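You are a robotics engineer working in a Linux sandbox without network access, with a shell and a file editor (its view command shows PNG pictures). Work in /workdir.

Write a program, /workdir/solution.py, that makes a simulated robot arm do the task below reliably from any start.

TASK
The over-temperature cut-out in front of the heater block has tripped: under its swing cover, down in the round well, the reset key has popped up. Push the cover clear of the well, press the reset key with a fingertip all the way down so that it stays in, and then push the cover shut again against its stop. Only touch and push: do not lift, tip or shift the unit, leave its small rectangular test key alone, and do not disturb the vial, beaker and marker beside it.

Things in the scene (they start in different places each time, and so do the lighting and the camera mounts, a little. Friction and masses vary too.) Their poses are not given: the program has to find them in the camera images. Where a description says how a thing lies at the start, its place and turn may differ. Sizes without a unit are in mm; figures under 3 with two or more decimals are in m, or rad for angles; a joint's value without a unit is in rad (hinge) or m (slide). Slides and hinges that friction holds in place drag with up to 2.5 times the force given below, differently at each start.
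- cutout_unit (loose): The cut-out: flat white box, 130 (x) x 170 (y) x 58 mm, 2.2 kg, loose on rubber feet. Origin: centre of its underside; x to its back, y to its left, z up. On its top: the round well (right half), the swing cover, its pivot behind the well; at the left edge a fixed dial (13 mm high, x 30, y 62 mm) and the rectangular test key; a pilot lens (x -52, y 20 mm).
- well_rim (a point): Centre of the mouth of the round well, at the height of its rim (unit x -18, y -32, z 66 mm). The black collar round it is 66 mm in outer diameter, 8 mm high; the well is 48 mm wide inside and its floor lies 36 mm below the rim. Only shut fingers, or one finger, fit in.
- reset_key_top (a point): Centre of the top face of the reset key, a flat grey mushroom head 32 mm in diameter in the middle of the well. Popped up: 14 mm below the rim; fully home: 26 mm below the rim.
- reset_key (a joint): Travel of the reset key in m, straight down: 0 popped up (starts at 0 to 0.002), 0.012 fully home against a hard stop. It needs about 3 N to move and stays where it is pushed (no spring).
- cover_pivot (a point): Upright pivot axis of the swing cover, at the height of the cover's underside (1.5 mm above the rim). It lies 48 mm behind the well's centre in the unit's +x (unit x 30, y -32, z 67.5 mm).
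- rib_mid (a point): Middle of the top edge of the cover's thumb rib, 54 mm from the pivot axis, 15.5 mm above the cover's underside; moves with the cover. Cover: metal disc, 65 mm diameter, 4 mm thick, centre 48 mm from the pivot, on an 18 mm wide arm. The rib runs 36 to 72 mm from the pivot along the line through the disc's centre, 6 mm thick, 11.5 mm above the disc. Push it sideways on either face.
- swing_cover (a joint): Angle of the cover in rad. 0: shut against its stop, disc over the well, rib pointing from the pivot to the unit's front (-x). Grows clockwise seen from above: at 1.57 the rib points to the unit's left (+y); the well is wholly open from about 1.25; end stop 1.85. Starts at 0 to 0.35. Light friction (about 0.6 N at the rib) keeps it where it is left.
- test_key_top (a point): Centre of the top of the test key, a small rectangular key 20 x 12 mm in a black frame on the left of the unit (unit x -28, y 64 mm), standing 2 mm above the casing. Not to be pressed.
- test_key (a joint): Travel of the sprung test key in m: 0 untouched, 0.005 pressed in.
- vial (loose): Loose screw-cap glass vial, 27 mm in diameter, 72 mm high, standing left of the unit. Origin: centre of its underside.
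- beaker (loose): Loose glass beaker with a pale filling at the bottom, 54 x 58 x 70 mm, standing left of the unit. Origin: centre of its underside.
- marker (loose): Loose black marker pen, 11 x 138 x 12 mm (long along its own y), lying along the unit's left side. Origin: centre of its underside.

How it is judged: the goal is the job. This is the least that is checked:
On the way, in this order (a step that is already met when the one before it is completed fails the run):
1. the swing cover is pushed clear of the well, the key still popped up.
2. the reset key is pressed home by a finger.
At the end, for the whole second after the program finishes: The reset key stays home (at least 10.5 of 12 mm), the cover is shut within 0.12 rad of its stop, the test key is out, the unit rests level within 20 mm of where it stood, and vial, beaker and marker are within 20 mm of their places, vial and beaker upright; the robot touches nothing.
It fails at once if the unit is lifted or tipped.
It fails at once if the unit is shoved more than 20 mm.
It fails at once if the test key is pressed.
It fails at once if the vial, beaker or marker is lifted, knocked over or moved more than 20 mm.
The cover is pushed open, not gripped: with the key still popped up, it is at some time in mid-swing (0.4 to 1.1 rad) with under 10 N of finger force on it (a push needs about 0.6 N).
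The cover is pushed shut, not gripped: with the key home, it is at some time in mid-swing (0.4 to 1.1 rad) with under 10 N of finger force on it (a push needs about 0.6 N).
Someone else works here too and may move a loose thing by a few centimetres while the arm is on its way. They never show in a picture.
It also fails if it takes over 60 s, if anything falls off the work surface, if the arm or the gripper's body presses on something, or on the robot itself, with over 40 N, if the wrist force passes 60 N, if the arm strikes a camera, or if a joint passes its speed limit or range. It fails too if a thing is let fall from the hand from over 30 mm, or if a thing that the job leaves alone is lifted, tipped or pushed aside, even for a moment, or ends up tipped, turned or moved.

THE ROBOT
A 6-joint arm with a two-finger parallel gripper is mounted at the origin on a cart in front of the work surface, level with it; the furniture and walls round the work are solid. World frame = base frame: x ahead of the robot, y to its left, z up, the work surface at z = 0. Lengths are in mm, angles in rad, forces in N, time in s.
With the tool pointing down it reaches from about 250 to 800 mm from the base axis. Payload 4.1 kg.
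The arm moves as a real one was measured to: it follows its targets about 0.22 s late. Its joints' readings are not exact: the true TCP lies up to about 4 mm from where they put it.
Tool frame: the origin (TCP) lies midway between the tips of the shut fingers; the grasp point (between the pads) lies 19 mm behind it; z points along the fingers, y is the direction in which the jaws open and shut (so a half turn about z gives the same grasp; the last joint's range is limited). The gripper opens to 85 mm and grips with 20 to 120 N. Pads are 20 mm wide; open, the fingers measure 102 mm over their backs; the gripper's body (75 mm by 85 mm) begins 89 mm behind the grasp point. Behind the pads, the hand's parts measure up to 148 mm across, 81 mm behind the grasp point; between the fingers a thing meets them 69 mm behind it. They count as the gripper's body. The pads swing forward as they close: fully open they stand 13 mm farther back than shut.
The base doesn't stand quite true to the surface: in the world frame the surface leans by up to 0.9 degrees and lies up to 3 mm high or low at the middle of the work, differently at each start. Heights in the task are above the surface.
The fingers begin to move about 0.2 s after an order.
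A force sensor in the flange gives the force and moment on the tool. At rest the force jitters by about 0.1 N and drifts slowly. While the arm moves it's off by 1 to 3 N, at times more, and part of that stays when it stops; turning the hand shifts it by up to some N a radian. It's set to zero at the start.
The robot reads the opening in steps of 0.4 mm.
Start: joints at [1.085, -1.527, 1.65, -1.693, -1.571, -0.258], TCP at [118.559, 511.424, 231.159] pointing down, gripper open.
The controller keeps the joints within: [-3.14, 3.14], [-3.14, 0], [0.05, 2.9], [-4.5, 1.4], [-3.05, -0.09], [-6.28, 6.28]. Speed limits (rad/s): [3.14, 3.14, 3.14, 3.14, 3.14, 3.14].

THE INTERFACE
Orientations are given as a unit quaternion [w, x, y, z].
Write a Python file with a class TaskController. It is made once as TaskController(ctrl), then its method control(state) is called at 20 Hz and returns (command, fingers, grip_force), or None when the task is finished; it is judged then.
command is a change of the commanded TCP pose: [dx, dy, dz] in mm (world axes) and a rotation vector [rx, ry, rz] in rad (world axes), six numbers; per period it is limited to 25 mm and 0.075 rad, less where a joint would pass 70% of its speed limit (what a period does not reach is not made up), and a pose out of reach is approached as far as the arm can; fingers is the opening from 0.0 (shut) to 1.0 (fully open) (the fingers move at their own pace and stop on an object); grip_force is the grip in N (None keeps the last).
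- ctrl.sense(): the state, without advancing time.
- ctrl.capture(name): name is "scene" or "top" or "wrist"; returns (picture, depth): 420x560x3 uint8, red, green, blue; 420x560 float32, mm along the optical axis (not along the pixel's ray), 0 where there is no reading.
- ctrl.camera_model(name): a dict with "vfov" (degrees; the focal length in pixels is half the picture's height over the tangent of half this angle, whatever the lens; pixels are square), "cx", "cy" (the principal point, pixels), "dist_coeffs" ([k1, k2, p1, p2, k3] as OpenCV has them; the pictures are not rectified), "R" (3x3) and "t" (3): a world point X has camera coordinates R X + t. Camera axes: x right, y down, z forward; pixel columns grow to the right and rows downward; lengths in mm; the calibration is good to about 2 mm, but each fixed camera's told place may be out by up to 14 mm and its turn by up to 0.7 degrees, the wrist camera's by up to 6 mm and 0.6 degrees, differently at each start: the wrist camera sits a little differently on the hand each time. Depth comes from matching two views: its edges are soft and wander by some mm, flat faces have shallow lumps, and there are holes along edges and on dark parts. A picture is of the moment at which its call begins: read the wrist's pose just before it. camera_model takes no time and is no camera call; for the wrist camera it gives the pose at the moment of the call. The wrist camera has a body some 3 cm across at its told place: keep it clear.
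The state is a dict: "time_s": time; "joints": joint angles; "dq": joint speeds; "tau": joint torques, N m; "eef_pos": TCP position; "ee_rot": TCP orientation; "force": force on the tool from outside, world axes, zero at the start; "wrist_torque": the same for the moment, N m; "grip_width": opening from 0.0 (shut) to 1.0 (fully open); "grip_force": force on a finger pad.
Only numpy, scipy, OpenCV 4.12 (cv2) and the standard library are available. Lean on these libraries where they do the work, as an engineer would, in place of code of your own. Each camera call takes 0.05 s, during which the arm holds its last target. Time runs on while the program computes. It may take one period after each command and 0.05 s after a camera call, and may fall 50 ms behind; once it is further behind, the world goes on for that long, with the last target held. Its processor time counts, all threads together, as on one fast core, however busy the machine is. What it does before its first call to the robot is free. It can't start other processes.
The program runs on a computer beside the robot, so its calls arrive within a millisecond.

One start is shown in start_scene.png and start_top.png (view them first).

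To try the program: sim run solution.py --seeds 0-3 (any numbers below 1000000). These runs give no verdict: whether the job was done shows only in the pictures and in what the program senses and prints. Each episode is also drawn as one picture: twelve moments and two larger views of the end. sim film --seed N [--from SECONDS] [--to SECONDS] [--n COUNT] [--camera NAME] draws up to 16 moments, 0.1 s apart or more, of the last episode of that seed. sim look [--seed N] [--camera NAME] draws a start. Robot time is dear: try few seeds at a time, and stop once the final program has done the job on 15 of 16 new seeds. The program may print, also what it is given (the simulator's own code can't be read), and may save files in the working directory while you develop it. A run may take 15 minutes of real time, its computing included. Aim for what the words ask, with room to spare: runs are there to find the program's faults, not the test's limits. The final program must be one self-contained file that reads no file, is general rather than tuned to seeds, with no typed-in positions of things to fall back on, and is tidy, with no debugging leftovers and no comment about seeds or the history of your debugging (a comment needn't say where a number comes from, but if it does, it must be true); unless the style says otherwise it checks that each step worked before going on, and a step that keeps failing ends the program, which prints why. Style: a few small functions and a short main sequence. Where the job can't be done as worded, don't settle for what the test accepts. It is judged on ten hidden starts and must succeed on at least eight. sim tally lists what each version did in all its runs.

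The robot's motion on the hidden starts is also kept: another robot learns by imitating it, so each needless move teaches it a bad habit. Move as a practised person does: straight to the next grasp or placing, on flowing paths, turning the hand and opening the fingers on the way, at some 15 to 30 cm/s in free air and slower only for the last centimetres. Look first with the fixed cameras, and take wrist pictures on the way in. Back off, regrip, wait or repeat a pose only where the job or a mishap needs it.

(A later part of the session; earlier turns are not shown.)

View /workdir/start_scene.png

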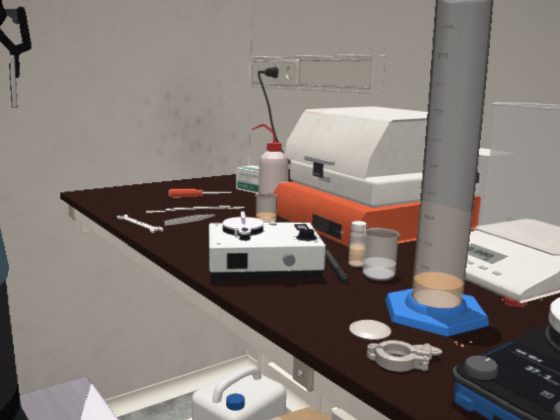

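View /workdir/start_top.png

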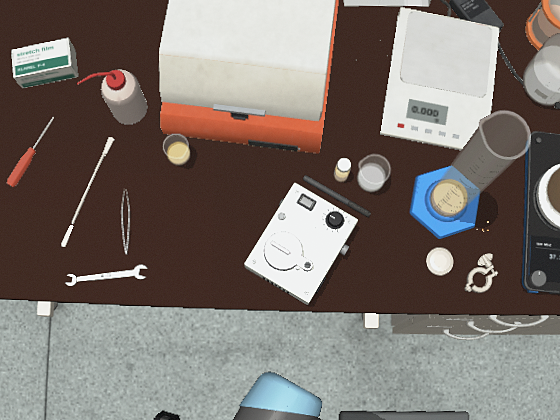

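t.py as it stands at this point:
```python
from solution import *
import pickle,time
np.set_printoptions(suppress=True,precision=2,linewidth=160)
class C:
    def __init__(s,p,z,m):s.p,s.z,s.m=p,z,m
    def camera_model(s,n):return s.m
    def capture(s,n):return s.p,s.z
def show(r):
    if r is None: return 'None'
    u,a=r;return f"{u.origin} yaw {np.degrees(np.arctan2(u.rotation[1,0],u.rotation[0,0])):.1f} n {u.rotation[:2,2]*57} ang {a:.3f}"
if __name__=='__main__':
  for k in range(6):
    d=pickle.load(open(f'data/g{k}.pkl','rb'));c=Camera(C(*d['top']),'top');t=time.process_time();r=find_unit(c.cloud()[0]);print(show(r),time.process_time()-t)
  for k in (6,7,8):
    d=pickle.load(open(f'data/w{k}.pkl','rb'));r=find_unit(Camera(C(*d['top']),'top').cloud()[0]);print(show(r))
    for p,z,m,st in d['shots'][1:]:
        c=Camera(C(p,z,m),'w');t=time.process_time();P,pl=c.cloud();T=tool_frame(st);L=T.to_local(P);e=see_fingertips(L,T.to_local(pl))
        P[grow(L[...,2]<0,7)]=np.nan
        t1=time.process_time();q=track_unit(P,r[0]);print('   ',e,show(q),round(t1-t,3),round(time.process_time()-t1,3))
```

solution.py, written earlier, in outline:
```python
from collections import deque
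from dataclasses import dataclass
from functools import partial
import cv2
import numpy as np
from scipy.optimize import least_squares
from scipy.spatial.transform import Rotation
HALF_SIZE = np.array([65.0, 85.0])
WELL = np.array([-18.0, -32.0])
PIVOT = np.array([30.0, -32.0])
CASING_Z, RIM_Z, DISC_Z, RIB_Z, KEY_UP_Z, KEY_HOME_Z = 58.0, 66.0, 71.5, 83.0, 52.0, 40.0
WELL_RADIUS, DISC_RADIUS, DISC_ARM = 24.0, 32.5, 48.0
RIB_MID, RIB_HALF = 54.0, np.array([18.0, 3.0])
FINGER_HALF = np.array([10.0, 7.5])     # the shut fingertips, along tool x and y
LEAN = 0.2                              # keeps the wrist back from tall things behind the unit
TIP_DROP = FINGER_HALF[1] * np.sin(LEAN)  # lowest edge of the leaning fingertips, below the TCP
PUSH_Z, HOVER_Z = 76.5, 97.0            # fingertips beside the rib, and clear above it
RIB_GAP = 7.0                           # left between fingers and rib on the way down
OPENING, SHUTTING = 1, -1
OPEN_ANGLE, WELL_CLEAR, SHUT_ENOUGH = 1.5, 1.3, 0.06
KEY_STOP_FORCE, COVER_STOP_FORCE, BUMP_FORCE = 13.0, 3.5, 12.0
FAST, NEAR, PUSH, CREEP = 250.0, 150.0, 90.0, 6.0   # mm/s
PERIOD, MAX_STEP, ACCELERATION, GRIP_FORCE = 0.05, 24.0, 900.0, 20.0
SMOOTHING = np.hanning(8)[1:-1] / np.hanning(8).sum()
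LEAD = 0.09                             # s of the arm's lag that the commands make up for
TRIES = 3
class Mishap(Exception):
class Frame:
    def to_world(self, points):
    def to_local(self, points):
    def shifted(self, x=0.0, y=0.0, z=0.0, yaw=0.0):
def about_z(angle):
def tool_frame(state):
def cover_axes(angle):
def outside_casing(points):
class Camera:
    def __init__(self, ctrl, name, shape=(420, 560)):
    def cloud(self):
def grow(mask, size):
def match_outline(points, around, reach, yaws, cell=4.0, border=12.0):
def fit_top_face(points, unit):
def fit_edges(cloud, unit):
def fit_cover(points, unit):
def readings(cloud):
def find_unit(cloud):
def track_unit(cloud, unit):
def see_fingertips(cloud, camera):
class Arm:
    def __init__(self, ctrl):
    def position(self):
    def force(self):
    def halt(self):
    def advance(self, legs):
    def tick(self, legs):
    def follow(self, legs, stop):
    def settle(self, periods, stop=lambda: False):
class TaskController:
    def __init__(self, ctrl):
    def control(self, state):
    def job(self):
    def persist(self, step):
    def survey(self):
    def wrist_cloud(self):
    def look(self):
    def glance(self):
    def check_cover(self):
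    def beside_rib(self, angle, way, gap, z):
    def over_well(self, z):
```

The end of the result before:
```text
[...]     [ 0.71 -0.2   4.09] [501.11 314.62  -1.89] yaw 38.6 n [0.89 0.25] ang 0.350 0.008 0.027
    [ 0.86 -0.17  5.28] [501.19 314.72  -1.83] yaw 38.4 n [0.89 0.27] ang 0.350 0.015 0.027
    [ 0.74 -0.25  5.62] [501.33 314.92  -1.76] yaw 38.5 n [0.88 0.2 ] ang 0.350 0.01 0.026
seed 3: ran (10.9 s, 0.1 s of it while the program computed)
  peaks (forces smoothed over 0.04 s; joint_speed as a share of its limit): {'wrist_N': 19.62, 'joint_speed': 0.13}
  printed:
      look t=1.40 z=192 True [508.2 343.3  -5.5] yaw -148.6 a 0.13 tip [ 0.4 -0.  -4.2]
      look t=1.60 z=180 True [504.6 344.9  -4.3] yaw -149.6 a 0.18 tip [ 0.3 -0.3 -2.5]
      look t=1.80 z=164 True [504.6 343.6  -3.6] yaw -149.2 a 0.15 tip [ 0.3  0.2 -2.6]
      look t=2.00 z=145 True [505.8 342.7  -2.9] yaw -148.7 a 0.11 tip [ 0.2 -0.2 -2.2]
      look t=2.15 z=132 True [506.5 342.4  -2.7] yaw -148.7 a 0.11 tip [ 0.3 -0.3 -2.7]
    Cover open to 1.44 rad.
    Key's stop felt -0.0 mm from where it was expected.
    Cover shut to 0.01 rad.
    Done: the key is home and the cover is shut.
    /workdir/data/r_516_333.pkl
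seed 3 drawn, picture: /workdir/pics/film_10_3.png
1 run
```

```bash
cd /workdir; cat > lg.py <<'E'
from solution import *
import pickle,sys
np.set_printoptions(suppress=True,precision=1,linewidth=160,floatmode='fixed')
d=pickle.load(open(sys.argv[1],'rb'));pp=None
t0,t1=(float(sys.argv[2]),float(sys.argv[3])) if len(sys.argv)>2 else (0,99)
for st,c,R,o,a in d['log']:
    F=Frame(R,o);p=st['eef_pos'];v=0 if pp is None else np.linalg.norm(p-pp[0])/(st['time_s']-pp[1]);pp=(p,st['time_s'])
    if t0<=st['time_s']<=t1:print(f"{st['time_s']:.2f}",F.to_local(c),F.to_local(p),f"v{v:.0f}",st['force']@R,round(st['grip_force'],1))
E
python3 lg.py data/r_516_333.pkl
```

View /workdir/pics/film_10_3.png

```text
0.10 [ 255.6 -352.7  231.1] [ 255.8 -352.9  231.2] v0 [ 0.1 -0.1 -0.1] 0.0
0.20 [ 254.5 -351.5  230.9] [ 255.8 -352.9  231.2] v0 [0.1 0.2 0.0] 0.0
0.25 [ 252.0 -348.8  230.3] [ 255.7 -352.9  231.2] v1 [ 0.1 -0.1 -0.2] 0.0
0.30 [ 247.5 -344.0  229.4] [ 255.6 -352.7  231.1] v4 [ 0.1 -0.3 -0.2] 0.0
0.35 [ 241.1 -337.1  228.0] [ 255.2 -352.2  231.0] v13 [ 0.3 -0.1 -0.2] 0.0
0.40 [ 233.2 -328.6  226.3] [ 254.0 -351.1  230.8] v33 [ 0.6 -0.3 -0.5] 0.0
0.45 [ 224.3 -318.9  224.3] [ 251.9 -348.8  230.4] v63 [ 1.3 -0.9 -0.9] 0.0
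0.50 [ 214.9 -308.9  222.3] [ 248.5 -345.2  229.6] v101 [ 2.0  0.4 -0.4] 0.0
0.55 [ 205.8 -299.0  220.3] [ 243.7 -340.2  228.6] v141 [ 0.1 -0.3  0.0] 0.0
0.60 [ 197.0 -289.6  218.3] [ 237.6 -333.8  227.3] v179 [ 0.8 -1.2 -0.6] 0.0
0.65 [ 188.5 -280.4  216.3] [ 230.4 -326.3  225.8] v209 [ 0.5 -0.3 -0.5] 0.0
0.70 [ 180.1 -271.4  214.3] [ 222.6 -318.1  224.0] v230 [-0.1  0.1 -0.2] 0.0
0.75 [ 171.7 -262.4  212.2] [ 214.4 -309.4  222.2] v242 [ 0.1 -0.4 -0.7] 0.0
0.80 [ 163.3 -253.3  210.1] [ 206.0 -300.5  220.3] v247 [ 0.1 -0.1 -1.3] 0.0
0.85 [ 155.0 -244.3  208.0] [ 197.6 -291.5  218.3] v249 [-0.1 -1.0 -1.3] 0.0
0.90 [ 146.6 -235.3  205.8] [ 189.2 -282.5  216.3] v250 [-0.4 -0.7 -1.3] 0.0
0.95 [ 138.2 -226.3  203.6] [ 180.8 -273.5  214.3] v250 [-0.0 -0.0 -0.7] 0.0
1.00 [ 129.9 -217.3  201.2] [ 172.4 -264.5  212.2] v250 [ 0.5 -0.1 -0.9] 0.0
1.05 [ 121.5 -208.3  198.8] [ 164.0 -255.5  210.1] v250 [ 0.1 -0.6 -1.7] 0.0
1.10 [ 113.2 -199.3  196.4] [ 155.7 -246.5  208.0] v249 [-0.0 -0.1 -0.4] 0.0
1.15 [ 104.8 -190.3  193.9] [ 147.3 -237.5  205.8] v250 [ 0.8 -0.4 -0.9] 0.0
1.20 [  96.5 -181.3  191.3] [ 139.0 -228.5  203.6] v249 [ 1.1  0.0 -1.1] 0.0
1.25 [  88.2 -172.4  188.6] [ 130.6 -219.5  201.4] v249 [ 1.0 -0.3 -0.3] 0.0
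1.30 [  79.9 -163.5  185.8] [ 122.3 -210.6  199.0] v249 [ 0.5 -0.1 -0.6] 0.0
1.35 [  71.7 -154.5  183.0] [ 114.0 -201.6  196.6] v249 [1.0 0.3 0.3] 0.0
1.40 [  47.9 -126.8  182.3] [  96.9 -182.0  201.1] v249 [ 0.4  0.4 -0.9] 0.0
1.50 [  38.7 -118.6  177.2] [  81.5 -164.3  195.8] v241 [ 0.9  0.7 -1.3] 0.0
1.55 [  30.1 -110.9  172.2] [  74.4 -156.5  193.3] v216 [ 1.4  0.3 -0.3] 0.0
1.60 [ 14.6 -90.7 162.5] [  66.7 -143.5  189.0] v245 [1.5 0.7 0.8] 0.0
1.70 [  6.4 -81.1 157.8] [  49.7 -126.8  181.1] v251 [-0.2  0.8  0.1] 0.0
1.75 [ -0.9 -72.7 152.8] [  42.0 -119.5  177.3] v226 [0.9 0.1 0.8] 0.0
1.80 [-13.2 -61.2 142.5] [  32.4 -112.4  172.4] v252 [ 0.6  0.3 -0.6] 0.0
1.90 [-16.9 -57.1 138.2] [ 16.2 -94.9 163.2] v255 [ 0.3  1.3 -1.6] 0.0
1.95 [-19.8 -53.7 133.9] [  9.4 -87.3 159.0] v221 [0.9 1.5 0.2] 0.0
2.00 [-25.2 -49.0 122.0] [  2.4 -81.2 153.6] v225 [0.4 0.2 0.3] 0.0
2.10 [-27.1 -47.1 115.5] [ -8.6 -68.3 144.0] v195 [ 1.2  0.6 -1.1] 0.0
2.15 [-27.4 -47.1 102.6] [-12.6 -64.1 139.4] v154 [ 0.7 -0.0  0.8] 0.0
2.25 [-27.0 -47.4  96.2] [-19.7 -56.0 128.8] v151 [-0.1  0.4 -0.9] 0.0
2.30 [-26.6 -47.7  90.2] [-22.2 -53.2 123.5] v130 [-0.1  0.9  0.3] 0.0
2.35 [-26.3 -48.0  85.0] [-24.0 -51.2 117.4] v134 [-0.6  0.2 -0.2] 0.0
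2.40 [-26.2 -48.1  80.9] [-25.1 -49.9 110.9] v136 [0.4 1.0 0.4] 0.0
2.45 [-26.2 -48.2  77.5] [-25.7 -49.1 104.4] v132 [ 0.3  0.6 -1.0] 0.0
2.50 [-26.1 -47.5  74.8] [-26.0 -48.6  98.2] v123 [ 0.4  0.6 -0.8] 0.0
2.55 [-25.9 -45.1  73.7] [-26.2 -48.4  92.7] v111 [ 0.7  0.3 -0.2] 0.0
2.60 [-25.7 -40.7  74.3] [-26.2 -48.2  87.8] v97 [-0.2 -0.1 -1.3] 0.0
2.65 [-25.7 -35.0  75.5] [-26.2 -47.9  83.7] v83 [ 0.1 -0.2 -1.6] 0.0
2.70 [-25.8 -29.4  76.3] [-26.0 -46.9  80.5] v68 [ 0.6 -0.6 -2.2] 0.0
2.75 [-25.8 -24.5  76.5] [-25.9 -45.0  78.4] v58 [ 0.4 -0.5 -1.5] 0.0
2.80 [-25.2 -20.0  76.5] [-25.8 -42.0  77.2] v63 [ 0.8  0.6 -1.1] 0.0
2.85 [-24.0 -15.6  76.5] [-25.9 -38.4  76.8] v74 [ 0.1 -1.4  0.9] 0.7
2.90 [-22.4 -11.4  76.5] [-25.8 -34.2  76.6] v82 [ 1.0 -1.5 -0.3] 0.7
2.95 [-20.5  -7.3  76.5] [-25.5 -29.9  76.4] v87 [ 1.1 -2.2 -1.3] 0.7
3.00 [-18.3  -3.3  76.5] [-25.1 -25.5  76.4] v89 [ 1.3 -1.8 -1.0] 0.7
3.05 [-15.8   0.5  76.5] [-24.3 -21.1  76.4] v89 [ 0.7 -1.8 -0.4] 0.7
3.10 [-13.1   4.2  76.5] [-23.1 -16.8  76.4] v89 [ 1.3 -1.5 -0.6] 0.7
3.15 [-10.2   7.7  76.5] [-21.7 -12.6  76.4] v89 [ 0.4 -1.8 -0.4] 0.7
3.20 [-7.1 10.9 76.5] [-19.9  -8.5  76.4] v90 [-0.2 -1.7 -0.6] 0.7
3.25 [-3.6 13.9 76.5] [-17.8  -4.5  76.5] v89 [ 0.2 -1.4 -1.2] 0.8
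3.30 [ 0.1 16.5 76.5] [-15.5  -0.7  76.5] v89 [-0.1 -1.8 -0.9] 0.8
3.35 [ 4.1 18.7 76.5] [-12.9   2.9  76.5] v89 [-0.3 -2.2 -1.1] 0.8
3.40 [ 8.0 20.5 76.5] [-10.0   6.3  76.5] v89 [ 0.0 -1.6 -0.8] 0.8
3.45 [11.0 21.7 76.5] [-6.9  9.5 76.6] v89 [-0.5 -1.7 -0.5] 0.8
3.50 [12.4 22.1 76.5] [-3.6 12.4 76.6] v89 [-0.8 -1.0 -0.7] 0.8
3.55 [11.7 20.9 76.5] [-0.1 15.0 76.6] v86 [-0.6 -2.4  0.0] 0.8
3.60 [ 8.7 17.1 76.5] [ 3.2 17.1 76.6] v78 [-0.5 -1.6 -0.6] 0.7
3.65 [ 4.3 10.6 76.5] [ 5.9 18.6 76.6] v62 [ 0.0 -0.4 -0.4] 0.7
3.70 [-0.6  2.5 76.5] [ 7.6 19.2 76.6] v36 [ 0.4 -0.5 -1.1] 0.7
3.75 [-5.4 -5.6 76.5] [ 7.9 18.5 76.7] v15 [-0.2  0.9 -0.7] 0.5
3.80 [ -9.7 -12.8  76.5] [ 7.0 16.2 76.6] v50 [ 0.6  0.8 -0.8] 0.0
3.85 [-13.5 -19.4  76.5] [ 4.8 12.2 76.5] v91 [ 1.6  0.7 -0.9] 0.0
3.90 [-17.3 -25.8  76.5] [ 1.7  7.0 76.6] v121 [ 0.4  0.9 -0.4] 0.0
3.95 [-22.2 -34.1  73.5] [-1.9  1.1 76.6] v138 [-0.2  0.1 -0.5] 0.0
4.05 [-22.2 -34.1  69.1] [ -9.0 -11.1  76.6] v141 [ 1.0 -0.2 -0.2] 0.0
4.10 [-21.2 -32.5  63.5] [-12.1 -16.4  76.4] v123 [0.6 0.4 0.4] 0.0
4.15 [-20.2 -30.8  58.3] [-15.1 -21.4  75.5] v118 [-0.1  0.2 -0.7] 0.0
4.20 [-19.8 -30.2  55.1] [-17.4 -25.3  73.6] v98 [-0.8 -0.2  0.2] 0.0
4.25 [-19.8 -30.2  53.8] [-18.8 -27.8  70.6] v82 [-0.2 -0.5 -0.1] 0.0
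4.30 [-19.8 -30.2  53.4] [-19.4 -29.1  67.0] v78 [-0.1 -0.1 -0.0] 0.0
4.35 [-19.8 -30.2  53.0] [-19.6 -29.7  63.5] v72 [ 1.2  0.1 -1.0] 0.0
4.40 [-19.8 -30.2  52.1] [-19.7 -29.9  60.4] v62 [ 0.7  0.3 -0.3] 0.0
4.45 [-19.8 -30.2  50.8] [-19.7 -30.1  58.0] v47 [ 0.8 -0.0 -0.1] 0.0
4.50 [-19.8 -30.2  49.6] [-19.8 -30.1  56.3] v35 [ 0.9  0.0 -0.1] 0.0
4.55 [-19.8 -30.2  48.3] [-19.8 -30.2  54.9] v29 [ 0.4  0.1 -0.2] 0.0
4.60 [-19.8 -30.2  47.1] [-19.8 -30.2  53.6] v26 [0.4 0.6 0.2] 0.0
4.65 [-19.8 -30.2  45.8] [-19.9 -30.2  52.3] v25 [ 1.0 -0.8  2.8] 1.6
4.70 [-19.8 -30.2  44.7] [-19.9 -30.2  51.2] v22 [ 1.9 -0.6  3.4] 1.6
4.75 [-19.8 -30.2  43.8] [-19.9 -30.2  50.0] v24 [ 1.8 -0.0  2.8] 1.6
4.80 [-19.8 -30.2  43.3] [-19.9 -30.2  48.8] v24 [ 1.9 -0.4  2.5] 1.6
4.85 [-19.8 -30.2  43.2] [-19.9 -30.2  47.6] v24 [ 1.7 -0.9  2.7] 1.6
4.90 [-19.8 -30.2  43.1] [-19.9 -30.2  46.5] v22 [ 2.1 -0.6  2.7] 1.6
4.95 [-19.8 -30.2  43.0] [-19.9 -30.2  45.6] v18 [ 2.2 -0.5  2.6] 1.5
5.00 [-19.8 -30.2  42.7] [-19.9 -30.2  44.9] v14 [ 2.0 -0.3  1.6] 1.5
5.05 [-19.8 -30.2  42.4] [-19.9 -30.2  44.3] v11 [1.4 0.2 2.0] 1.5
5.10 [-19.8 -30.2  42.1] [-19.9 -30.2  43.9] v8 [1.2 0.5 2.4] 1.5
5.15 [-19.8 -30.2  41.8] [-20.0 -30.2  43.6] v7 [1.3 0.3 1.9] 1.5
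5.20 [-19.8 -30.2  41.5] [-20.0 -30.2  43.3] v6 [1.3 0.2 1.8] 1.5
5.25 [-19.8 -30.2  41.2] [-20.0 -30.2  43.0] v6 [ 1.2 -0.2  1.9] 1.5
5.30 [-19.8 -30.2  40.9] [-20.0 -30.2  42.7] v6 [ 1.3 -0.1  1.9] 1.5
5.35 [-19.8 -30.2  40.6] [-20.0 -30.2  42.4] v6 [0.7 0.0 1.9] 1.5
5.40 [-19.8 -30.2  40.3] [-20.0 -30.2  42.1] v6 [1.3 0.1 2.3] 1.5
5.45 [-19.8 -30.2  40.0] [-20.0 -30.2  41.8] v6 [1.3 0.1 3.6] 2.1
5.50 [-19.8 -30.2  39.7] [-20.0 -30.2  41.6] v3 [ 4.0 -0.1  7.2] 4.1
5.55 [-19.8 -30.2  39.4] [-20.1 -30.1  41.5] v2 [ 5.6  0.1 10.6] 5.7
5.60 [-20.1 -30.1  41.8] [-20.1 -30.1  41.4] v2 [ 7.6 -0.1 14.0] 7.3
5.65 [-20.1 -30.1  43.3] [-20.2 -30.1  41.4] v2 [ 9.0 -0.4 17.1] 9.0
5.70 [-20.2 -30.1  47.1] [-20.2 -30.1  41.4] v1 [ 9.1 -0.5 15.7] 8.3
5.75 [-20.2 -30.1  53.5] [-20.1 -30.1  41.6] v4 [5.5 0.2 8.8] 4.7
5.80 [-20.3 -30.1  61.8] [-20.0 -30.1  42.1] v10 [-0.4  0.6 -1.2] 0.0
5.85 [-20.4 -30.0  70.7] [-19.9 -30.2  43.5] v29 [ 0.0  0.2 -1.9] 0.0
5.90 [-20.4 -30.0  78.4] [-20.0 -30.1  46.5] v60 [ 0.6 -0.6 -1.9] 0.0
5.95 [-20.2 -29.0  83.4] [-20.0 -30.1  51.0] v91 [-0.2  0.6 -1.7] 0.0
6.00 [-19.0 -25.3  85.8] [-20.2 -30.1  56.9] v116 [ 0.9 -0.7 -1.5] 0.0
6.05 [-16.8 -18.7  86.8] [-20.4 -30.0  63.3] v129 [ 0.4 -0.1  0.0] 0.0
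6.10 [-14.1 -10.2  88.0] [-20.5 -29.5  69.4] v124 [-0.0  0.1 -0.4] 0.0
6.15 [-11.3  -1.7  90.0] [-20.1 -28.0  74.7] v109 [ 0.1 -0.6 -0.0] 0.0
6.20 [-9.0  5.7 92.6] [-19.2 -25.1  78.7] v102 [ 0.5 -0.0 -0.0] 0.0
6.25 [-6.8 12.5 95.0] [-17.7 -20.6  81.9] v114 [ 0.2 -0.6 -0.0] 0.0
6.30 [-4.9 18.3 97.2] [-15.8 -14.9  84.6] v132 [ 0.1 -0.1 -0.2] 0.0
6.35 [-2.7 21.7 98.4] [-13.8  -8.6  87.2] v143 [-0.0 -1.3 -1.5] 0.0
6.40 [ 1.4 22.6 98.5] [-11.7  -2.0  89.7] v146 [-0.2 -0.3 -1.2] 0.0
6.45 [ 8.2 22.0 97.9] [-9.7  4.3 92.1] v140 [ 0.4  0.5 -0.3] 0.0
6.50 [17.0 21.5 97.3] [-7.4  9.7 94.1] v125 [-0.2  0.2 -0.2] 0.0
6.55 [26.2 22.0 97.0] [-4.5 13.9 95.6] v106 [-0.1  0.3 -0.6] 0.0
6.60 [34.3 23.1 97.0] [-0.5 16.8 96.4] v101 [-1.0  0.5  0.6] 0.0
6.65 [41.5 24.0 96.8] [ 4.9 18.6 96.9] v114 [-0.9 -0.1 -0.3] 0.0
6.70 [47.0 24.8 95.7] [11.3 20.0 97.1] v131 [-0.4 -0.2 -0.6] 0.0
6.75 [49.6 25.1 92.7] [18.3 21.1 97.2] v142 [-0.9  0.0 -0.3] 0.0
6.80 [49.1 25.0 88.0] [25.4 22.1 97.1] v143 [ 0.7  0.3 -1.1] 0.0
6.85 [47.2 24.8 82.3] [31.9 22.9 96.7] v132 [ 1.2 -0.0 -0.9] 0.0
6.90 [45.6 24.6 77.3] [37.2 23.6 95.5] v110 [ 0.8  0.2 -0.6] 0.0
6.95 [44.4 24.4 74.4] [40.9 24.1 93.3] v87 [ 1.2  0.0 -0.5] 0.0
7.00 [41.9 24.2 73.7] [43.1 24.4 90.1] v77 [0.8 0.7 0.4] 0.0
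7.05 [37.5 23.9 74.5] [44.1 24.5 86.3] v77 [ 0.4  0.6 -0.3] 0.0
7.10 [31.9 23.8 75.7] [44.3 24.4 82.7] v73 [ 0.8  0.5 -1.0] 0.0
7.15 [26.2 23.8 76.4] [43.6 24.3 79.9] v57 [ 0.2  0.5 -1.8] 0.0
7.20 [21.3 23.6 76.5] [41.8 24.2 78.1] v51 [ 0.6  0.3 -0.8] 0.0
7.25 [16.9 22.9 76.5] [38.8 24.1 77.2] v62 [ 0.6  0.7 -0.9] 0.0
7.30 [12.5 21.7 76.5] [35.1 24.0 76.8] v75 [ 2.5 -0.3 -0.1] 0.7
7.35 [ 8.3 20.0 76.5] [30.9 23.8 76.7] v84 [ 2.6 -0.7 -0.3] 0.7
7.40 [ 4.2 18.0 76.5] [26.6 23.5 76.5] v86 [ 2.3 -0.7 -0.8] 0.7
7.45 [ 0.3 15.7 76.5] [22.3 22.9 76.5] v88 [ 2.6 -0.9 -0.4] 0.7
7.50 [-3.5 13.1 76.5] [17.9 22.0 76.5] v89 [ 1.6  0.5 -0.6] 0.7
7.55 [-7.1 10.4 76.5] [13.7 20.8 76.5] v89 [ 2.0  0.4 -1.3] 0.7
7.60 [-10.5   7.4  76.5] [ 9.5 19.3 76.5] v89 [2.3 0.9 0.0] 0.7
7.65 [-13.6   4.2  76.5] [ 5.4 17.4 76.4] v89 [ 2.1  0.6 -0.2] 0.7
7.70 [-16.5   0.7  76.5] [ 1.5 15.3 76.4] v89 [ 2.4  0.6 -0.4] 0.7
7.75 [-19.0  -3.1  76.5] [-2.2 12.9 76.4] v89 [ 2.7  0.3 -0.8] 0.8
7.80 [-21.2  -7.1  76.5] [-5.8 10.2 76.4] v89 [ 3.2  1.7 -0.6] 0.8
7.85 [-22.9 -10.6  76.5] [-9.1  7.3 76.4] v89 [ 2.8  1.6 -0.2] 0.8
7.90 [-23.6 -12.8  76.5] [-12.2   4.1  76.4] v89 [3.0 1.4 0.2] 0.8
7.95 [-23.6 -13.3  76.5] [-15.0   0.8  76.4] v88 [ 2.1  1.1 -0.0] 0.8
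8.00 [-23.1 -12.8  76.5] [-17.5  -2.6  76.4] v83 [ 2.3  0.8 -0.5] 0.8
8.05 [-22.7 -12.3  76.5] [-19.4  -5.6  76.5] v72 [ 1.7  1.6 -0.1] 0.7
8.10 [-22.7 -12.5  76.5] [-20.7  -8.0  76.5] v54 [ 1.6  1.3 -0.6] 0.7
8.15 [-22.9 -13.0  76.5] [-21.5  -9.6  76.4] v36 [ 1.7  1.4 -0.9] 0.7
8.20 [-23.0 -13.5  76.5] [-22.0 -10.6  76.4] v22 [ 1.9  1.7 -1.0] 0.7
8.25 [-23.2 -14.0  76.5] [-22.3 -11.3  76.4] v14 [ 1.5  1.5 -1.1] 0.7
8.30 [-23.3 -14.5  76.5] [-22.4 -11.8  76.4] v12 [ 1.8  1.6 -0.4] 0.7
8.35 [-23.5 -14.9  76.5] [-22.6 -12.3  76.4] v11 [ 1.5  2.0 -0.7] 0.7
8.40 [-23.6 -15.4  76.5] [-22.8 -12.8  76.4] v10 [ 1.8  2.2 -0.5] 0.7
8.45 [-23.8 -15.9  76.5] [-22.9 -13.3  76.5] v10 [ 1.9  1.7 -0.8] 0.7
8.50 [-23.9 -16.4  76.5] [-23.1 -13.7  76.5] v10 [ 2.1  1.7 -1.0] 0.7
8.55 [-24.1 -16.9  76.5] [-23.2 -14.2  76.5] v10 [ 1.9  1.9 -1.1] 0.7
8.60 [-24.2 -17.3  76.5] [-23.3 -14.7  76.5] v10 [ 1.3  1.5 -1.0] 0.7
8.65 [-24.3 -17.8  76.5] [-23.5 -15.2  76.5] v10 [ 1.2  1.6 -0.7] 0.7
8.70 [-24.5 -18.3  76.5] [-23.6 -15.7  76.5] v10 [ 1.5  1.4 -0.8] 0.7
8.75 [-24.6 -18.8  76.5] [-23.8 -16.1  76.5] v10 [ 1.3  1.2 -0.8] 0.7
8.80 [-24.8 -19.2  76.5] [-23.9 -16.6  76.5] v10 [ 1.4  1.0 -0.5] 0.7
8.85 [-24.9 -19.7  76.5] [-24.0 -16.9  76.4] v7 [ 2.8  3.9 -0.5] 1.9
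8.90 [-24.1 -16.9  76.7] [-24.1 -17.2  76.4] v5 [ 3.9  5.6 -0.4] 2.9
8.95 [-24.1 -15.9  77.9] [-24.1 -17.4  76.4] v4 [5.2 7.4 0.5] 3.9
9.00 [-24.0 -13.9  81.0] [-24.1 -17.4  76.4] v0 [4.7 8.1 0.1] 4.0
9.05 [-24.0 -11.4  86.7] [-24.1 -17.1  76.5] v6 [ 3.7  5.2 -1.2] 2.9
9.10 [-24.0  -9.1  94.5] [-24.0 -16.8  76.9] v11 [ 0.7  2.4 -3.0] 1.2
9.15 [-24.0  -7.3 103.3] [-24.0 -16.1  78.2] v30 [ 0.6  0.0 -1.3] 0.0
9.20 [-24.0  -5.9 111.8] [-24.0 -14.8  80.9] v59 [ 0.7 -0.1 -1.8] 0.0
9.25 [-24.0  -4.5 119.2] [-24.0 -13.1  85.0] v88 [ 0.7 -0.1 -1.1] 0.0
9.30 [-24.0  -3.3 124.4] [-24.0 -11.4  90.4] v115 [ 0.5 -0.3 -0.7] 0.0
9.35 [-24.0  -2.8 126.5] [-24.1  -9.6  96.9] v133 [ 0.9 -0.2 -1.2] 0.0
9.40 [-24.0  -3.0 125.8] [-24.2  -8.0 103.6] v139 [ 0.5  0.5 -0.5] 0.0
9.45 [-24.0  -3.4 123.9] [-24.4  -6.5 110.0] v131 [1.2 0.5 0.3] 0.0
9.50 [-24.0  -3.7 122.4] [-24.4  -5.4 115.2] v107 [0.2 1.4 1.1] 0.0
9.55 [-24.0  -3.7 122.4] [-24.4  -4.6 118.8] v73 [0.5 0.5 0.5] 0.0
```

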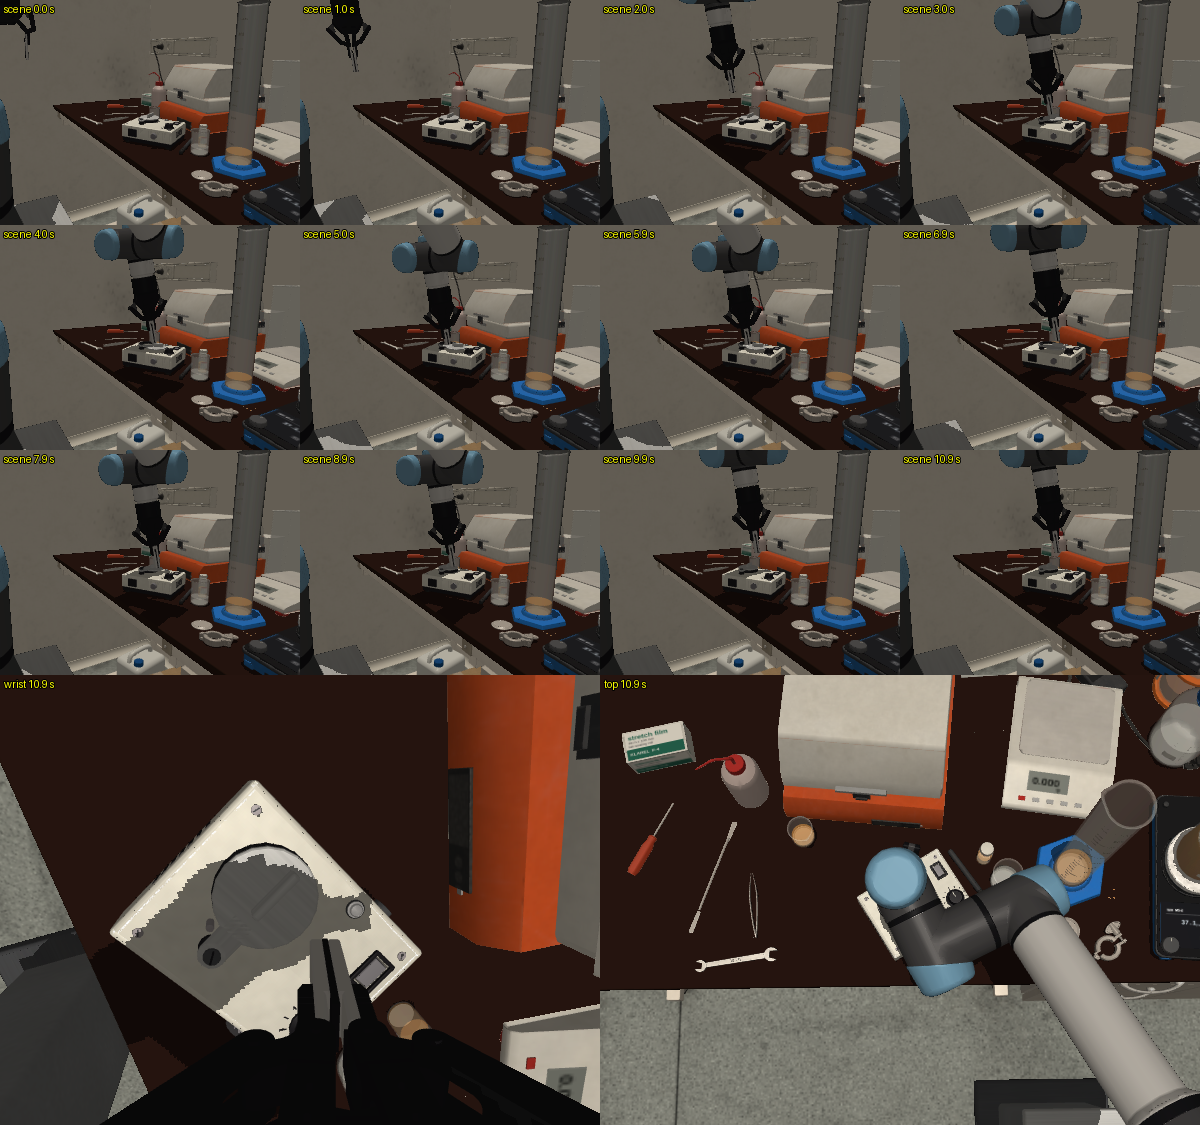

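```bash
cd /workdir; sim run dev.py --seeds 10,13,15,19,30,34 2>&1 | cut -c1-150
cat > clr.py <<'E'
from solution import *
from t import C
import pickle,sys,glob
from scipy.spatial import cKDTree
np.set_printoptions(suppress=True,precision=1,linewidth=160)
for f in sys.argv[1:] or sorted(glob.glob('data/r_*')):
    d=pickle.load(open(f,'rb'));n,p,z,m,st=d['shots'][0]
    P=Camera(C(p,z,m),'top').cloud()[0];Q=readings(P)
    lvl=np.median(Q[abs(Q[:,2])<40,2]);Q=Q[(Q[:,2]-lvl>100)&(Q[:,0]>450)]
    Q=Q+(d['log'][-1][3]-d['log'][0][3])*[1,1,0]*0-[0,0,lvl];tr=cKDTree(Q)
    off=(d['log'][-1][3]-d['log'][0][3])*[1,1,0]
    w=h=1e9;w2=1e9
    for st,c,R,o,a in d['log']:
        T=tool_frame(st);q=st['joints'];e=np.array([np.cos(q[0]),np.sin(q[0]),0]);l=np.array([-e[1],e[0],0])
        W=e*(425*np.cos(q[1])+392.2*np.cos(q[1]+q[2]))+[0,0,162.5-425*np.sin(q[1])-392.2*np.sin(q[1]+q[2])]
        S=np.array([W+l*s for s in (-13,30,70,130)])
        w=min(w,tr.query(S-off,k=3)[0][:,2].min()-45);w2=min(w2,tr.query(S,k=3)[0][:,2].min()-45)
        K=T.to_world(np.array([[0,50,-100],[0,-50,-100],[85,-12,-188]]))
        h=min(h,tr.query(K-off,k=3)[0][:,2].min()-22)
    F=np.array([np.linalg.norm(x[0]['force']) for x in d['log']])
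    print(f,'shift',off[:2],'wrist %.0f/%.0f hand %.0f'%(w,w2,h))
E
python3 clr.py
```

```text
seed 10: ran (11.1 s, 0.1 s of it while the program computed)
  peaks (forces smoothed over 0.04 s; joint_speed as a share of its limit): {'wrist_N': 22.62, 'joint_speed': 0.17}
  printed:
      look t=1.65 z=190 True [533.6 254.6  -4.1] yaw 12.5 a -0.09 tip [-3.1 -3.7 -0.9]
      look t=1.85 z=181 True [535.9 254.7  -3.9] yaw 12.9 a -0.04 tip [-3.1 -3.5 -0.9]
      look t=2.05 z=171 True [536.9 251.8  -3.4] yaw 12.5 a 0.05 tip [-3.3 -3.7 -0.1]
      look t=2.25 z=158 True [536.7 251.1  -3. ] yaw 11.8 a 0.05 tip [-3.2 -3.8 -0.5]
      look t=2.45 z=143 True [538.4 250.6  -2.7] yaw 12.1 a 0.05 tip [-3.  -3.7 -0.9]
      look t=2.65 z=127 True [538.4 250.5  -2.3] yaw 12.5 a 0.08 tip [-3.1 -3.8  0.8]
      look t=2.70 z=122 True [538.3 250.9  -1.9] yaw 12.7 a 0.06 tip [-3.5 -3.5  1.7]
    Cover open to 1.45 rad.
    Key's stop felt +2.1 mm from where it was expected.
    Cover shut to -0.01 rad.
    Done: the key is home and the cover is shut.
    /workdir/data/r_540_255.pkl
seed 13: ran (12.74 s, 0.09 s of it while the program computed)
  peaks (forces smoothed over 0.04 s; joint_speed as a share of its limit): {'wrist_N': 18.59, 'joint_speed': 0.15}
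  printed:
      look t=1.34 z=191 True [505.2 408.5  -1.6] yaw -13.0 a 0.20 tip [ 0.4  3.1 -5.8]
      look t=1.54 z=179 True [504.4 408.4  -1. ] yaw -13.3 a 0.19 tip [ 0.4  3.  -4.3]
      look t=1.74 z=163 True [505.7 408.7  -0.8] yaw -12.7 a 0.20 tip [ 0.6  3.  -4.8]
      look t=1.94 z=145 True [506.5 408.4  -0.8] yaw -12.5 a 0.21 tip [ 0.5  3.1 -4.6]
      look t=2.09 z=131 True [ 5.073e+02  4.082e+02 -5.000e-01] yaw -12.6 a 0.20 tip [ 0.6  3.1 -3.3]
    Cover open to 1.48 rad.
    Key's stop felt +1.0 mm from where it was expected.
    shut_cover: bumped into something.
      look t=9.24 z=126 True [ 5.073e+02  4.074e+02 -2.000e-01] yaw -13.0 a 0.03 tip [ 0.5  3.4 -3.1]
    Cover shut to 0.03 rad.
    Done: the key is home and the cover is shut.
    /workdir/data/r_523_418.pkl
seed 15: ran (10.64 s, 0.09 s of it while the program computed)
  peaks (forces smoothed over 0.04 s; joint_speed as a share of its limit): {'wrist_N': 21.81, 'joint_speed': 0.17}
  printed:
      look t=1.54 z=190 True [521.4 289.4  -7.4] yaw -0.3 a 0.13 tip [ 0.7 -5.5 -6.7]
      look t=1.74 z=179 True [521.2 289.3  -7.3] yaw -1.2 a 0.14 tip [ 0.7 -5.4 -6.6]
      look t=1.94 z=166 True [522.9 289.   -7.2] yaw -1.0 a 0.14 tip [ 0.6 -5.3 -6.4]
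      look t=2.14 z=150 True [523.4 289.1  -6.7] yaw -1.5 a 0.14 tip [ 0.8 -5.1 -5.4]
      look t=2.34 z=133 True [524.5 289.3  -6.3] yaw -1.1 a 0.15 tip [ 0.7 -5.7 -5.3]
      look t=2.44 z=124 True [524.7 289.5  -6. ] yaw -1.1 a 0.14 tip [ 0.5 -5.3 -4.6]
    Cover open to 1.46 rad.
    Key's stop felt +1.7 mm from where it was expected.
    Cover shut to 0.03 rad.
    Done: the key is home and the cover is shut.
    /workdir/data/r_530_296.pkl
seed 19: ran (13.09 s, 0.09 s of it while the program computed)
  peaks (forces smoothed over 0.04 s; joint_speed as a share of its limit): {'wrist_N': 22.07, 'joint_speed': 0.18}
  printed:
      look t=1.54 z=188 True [494.8 252.   -4.6] yaw -20.9 a 0.18 tip [-1.2 -2.8 -2.9]
      look t=1.74 z=177 True [494.3 252.7  -4.3] yaw -20.8 a 0.18 tip [-1.3 -2.9 -2.8]
      look t=1.94 z=163 True [494.2 251.8  -4.2] yaw -21.6 a 0.18 tip [-1.1 -2.8 -3.2]
      look t=2.14 z=147 True [496.  251.9  -3.7] yaw -21.8 a 0.18 tip [-1.2 -2.9 -1.6]
      look t=2.34 z=129 True [496.8 251.5  -3.3] yaw -21.5 a 0.18 tip [-1.1 -3.2 -1.7]
      look t=2.39 z=124 True [496.8 251.7  -3. ] yaw -21.7 a 0.18 tip [-1.2 -3.1 -1.6]
    Cover open to 1.44 rad.
    Key's stop felt +1.5 mm from where it was expected.
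    shut_cover: bumped into something.
      look t=9.49 z=123 True [497.2 251.6  -2.7] yaw -21.8 a 0.03 tip [-1.3 -3.  -1.3]
    Cover shut to 0.01 rad.
    Done: the key is home and the cover is shut.
    /workdir/data/r_512_263.pkl
seed 30: ran (11.08 s, 0.08 s of it while the program computed)
  peaks (forces smoothed over 0.04 s; joint_speed as a share of its limit): {'wrist_N': 21.39, 'joint_speed': 0.19}
  printed:
      look t=1.53 z=193 True [482.9 224.   -5. ] yaw 26.1 a 0.19 tip [-3.1 -0.1  0.8]
      look t=1.73 z=184 True [482.8 225.9  -4.7] yaw 27.0 a 0.15 tip [-3.  -0.1  0.3]
      look t=1.93 z=173 True [484.  225.2  -4.1] yaw 26.4 a 0.16 tip [-3.  -0.4  0.4]
      look t=2.13 z=160 True [481.5 222.6  -3.6] yaw 26.6 a 0.21 tip [-2.9 -0.3  0.2]
      look t=2.33 z=144 True [482.5 222.4  -2.7] yaw 26.6 a 0.21 tip [-3.  -0.   1.9]
      look t=2.53 z=127 True [484.6 223.1  -2.2] yaw 27.1 a 0.21 tip [-3.1 -0.4  2.1]
      look t=2.58 z=122 True [484.4 222.9  -1.9] yaw 27.3 a 0.23 tip [-3.1 -0.1  2.2]
    Cover open to 1.45 rad.
    Key's stop felt +1.2 mm from where it was expected.
    Cover shut to 0.01 rad.
    Done: the key is home and the cover is shut.
    /workdir/data/r_479_211.pkl
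seed 34: ran (10.88 s, 0.08 s of it while the program computed)
  peaks (forces smoothed over 0.04 s; joint_speed as a share of its limit): {'wrist_N': 20.5, 'joint_speed': 0.16}
  printed:
      look t=1.53 z=191 True [537.1 314.2  -4. ] yaw 24.5 a 0.26 tip [-3.5 -1.7 -2.6]
      look t=1.73 z=182 True [537.9 313.9  -4.9] yaw 24.5 a 0.28 tip [-3.4 -2.1 -4.3]
      look t=1.93 z=170 True [539.1 312.3  -4.9] yaw 24.5 a 0.29 tip [-3.3 -2.  -3.2]
      look t=2.13 z=155 True [539.7 312.3  -4.8] yaw 24.8 a 0.30 tip [-3.5 -1.9 -2.8]
      look t=2.33 z=139 True [537.7 311.1  -4.4] yaw 24.3 a 0.31 tip [-3.6 -2.1 -0.8]
      look t=2.48 z=126 True [539.3 311.6  -4.2] yaw 24.5 a 0.31 tip [-3.6 -2.  -0.9]
    Cover open to 1.45 rad.
    Key's stop felt +1.1 mm from where it was expected.
    Cover shut to 0.03 rad.
    Done: the key is home and the cover is shut.
    /workdir/data/r_537_297.pkl
seed 10 drawn, picture: /workdir/pics/film_16_10.png
seed 13 drawn, picture: /workdir/pics/film_16_13.png
seed 15 drawn, picture: /workdir/pics/film_16_15.png
seed 19 drawn, picture: /workdir/pics/film_16_19.png
seed 30 drawn, picture: /workdir/pics/film_16_30.png
seed 34 drawn, picture: /workdir/pics/film_16_34.png
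6 run
data/r_479_211.pkl shift [ 5.1 10.9] wrist 90/89 hand 61
data/r_512_263.pkl shift [-15.8 -11.6] wrist 74/86 hand 104
data/r_516_333.pkl shift [-10.    8.8] wrist 102/115 hand 106
data/r_523_418.pkl shift [-16.6 -10.8] wrist 140/138 hand 85
data/r_530_296.pkl shift [-5.4 -7.3] wrist 68/67 hand 63
data/r_537_297.pkl shift [ 2.1 14.2] wrist 78/83 hand 67
data/r_540_255.pkl shift [-1.8 -4.2] wrist 56/55 hand 67
```

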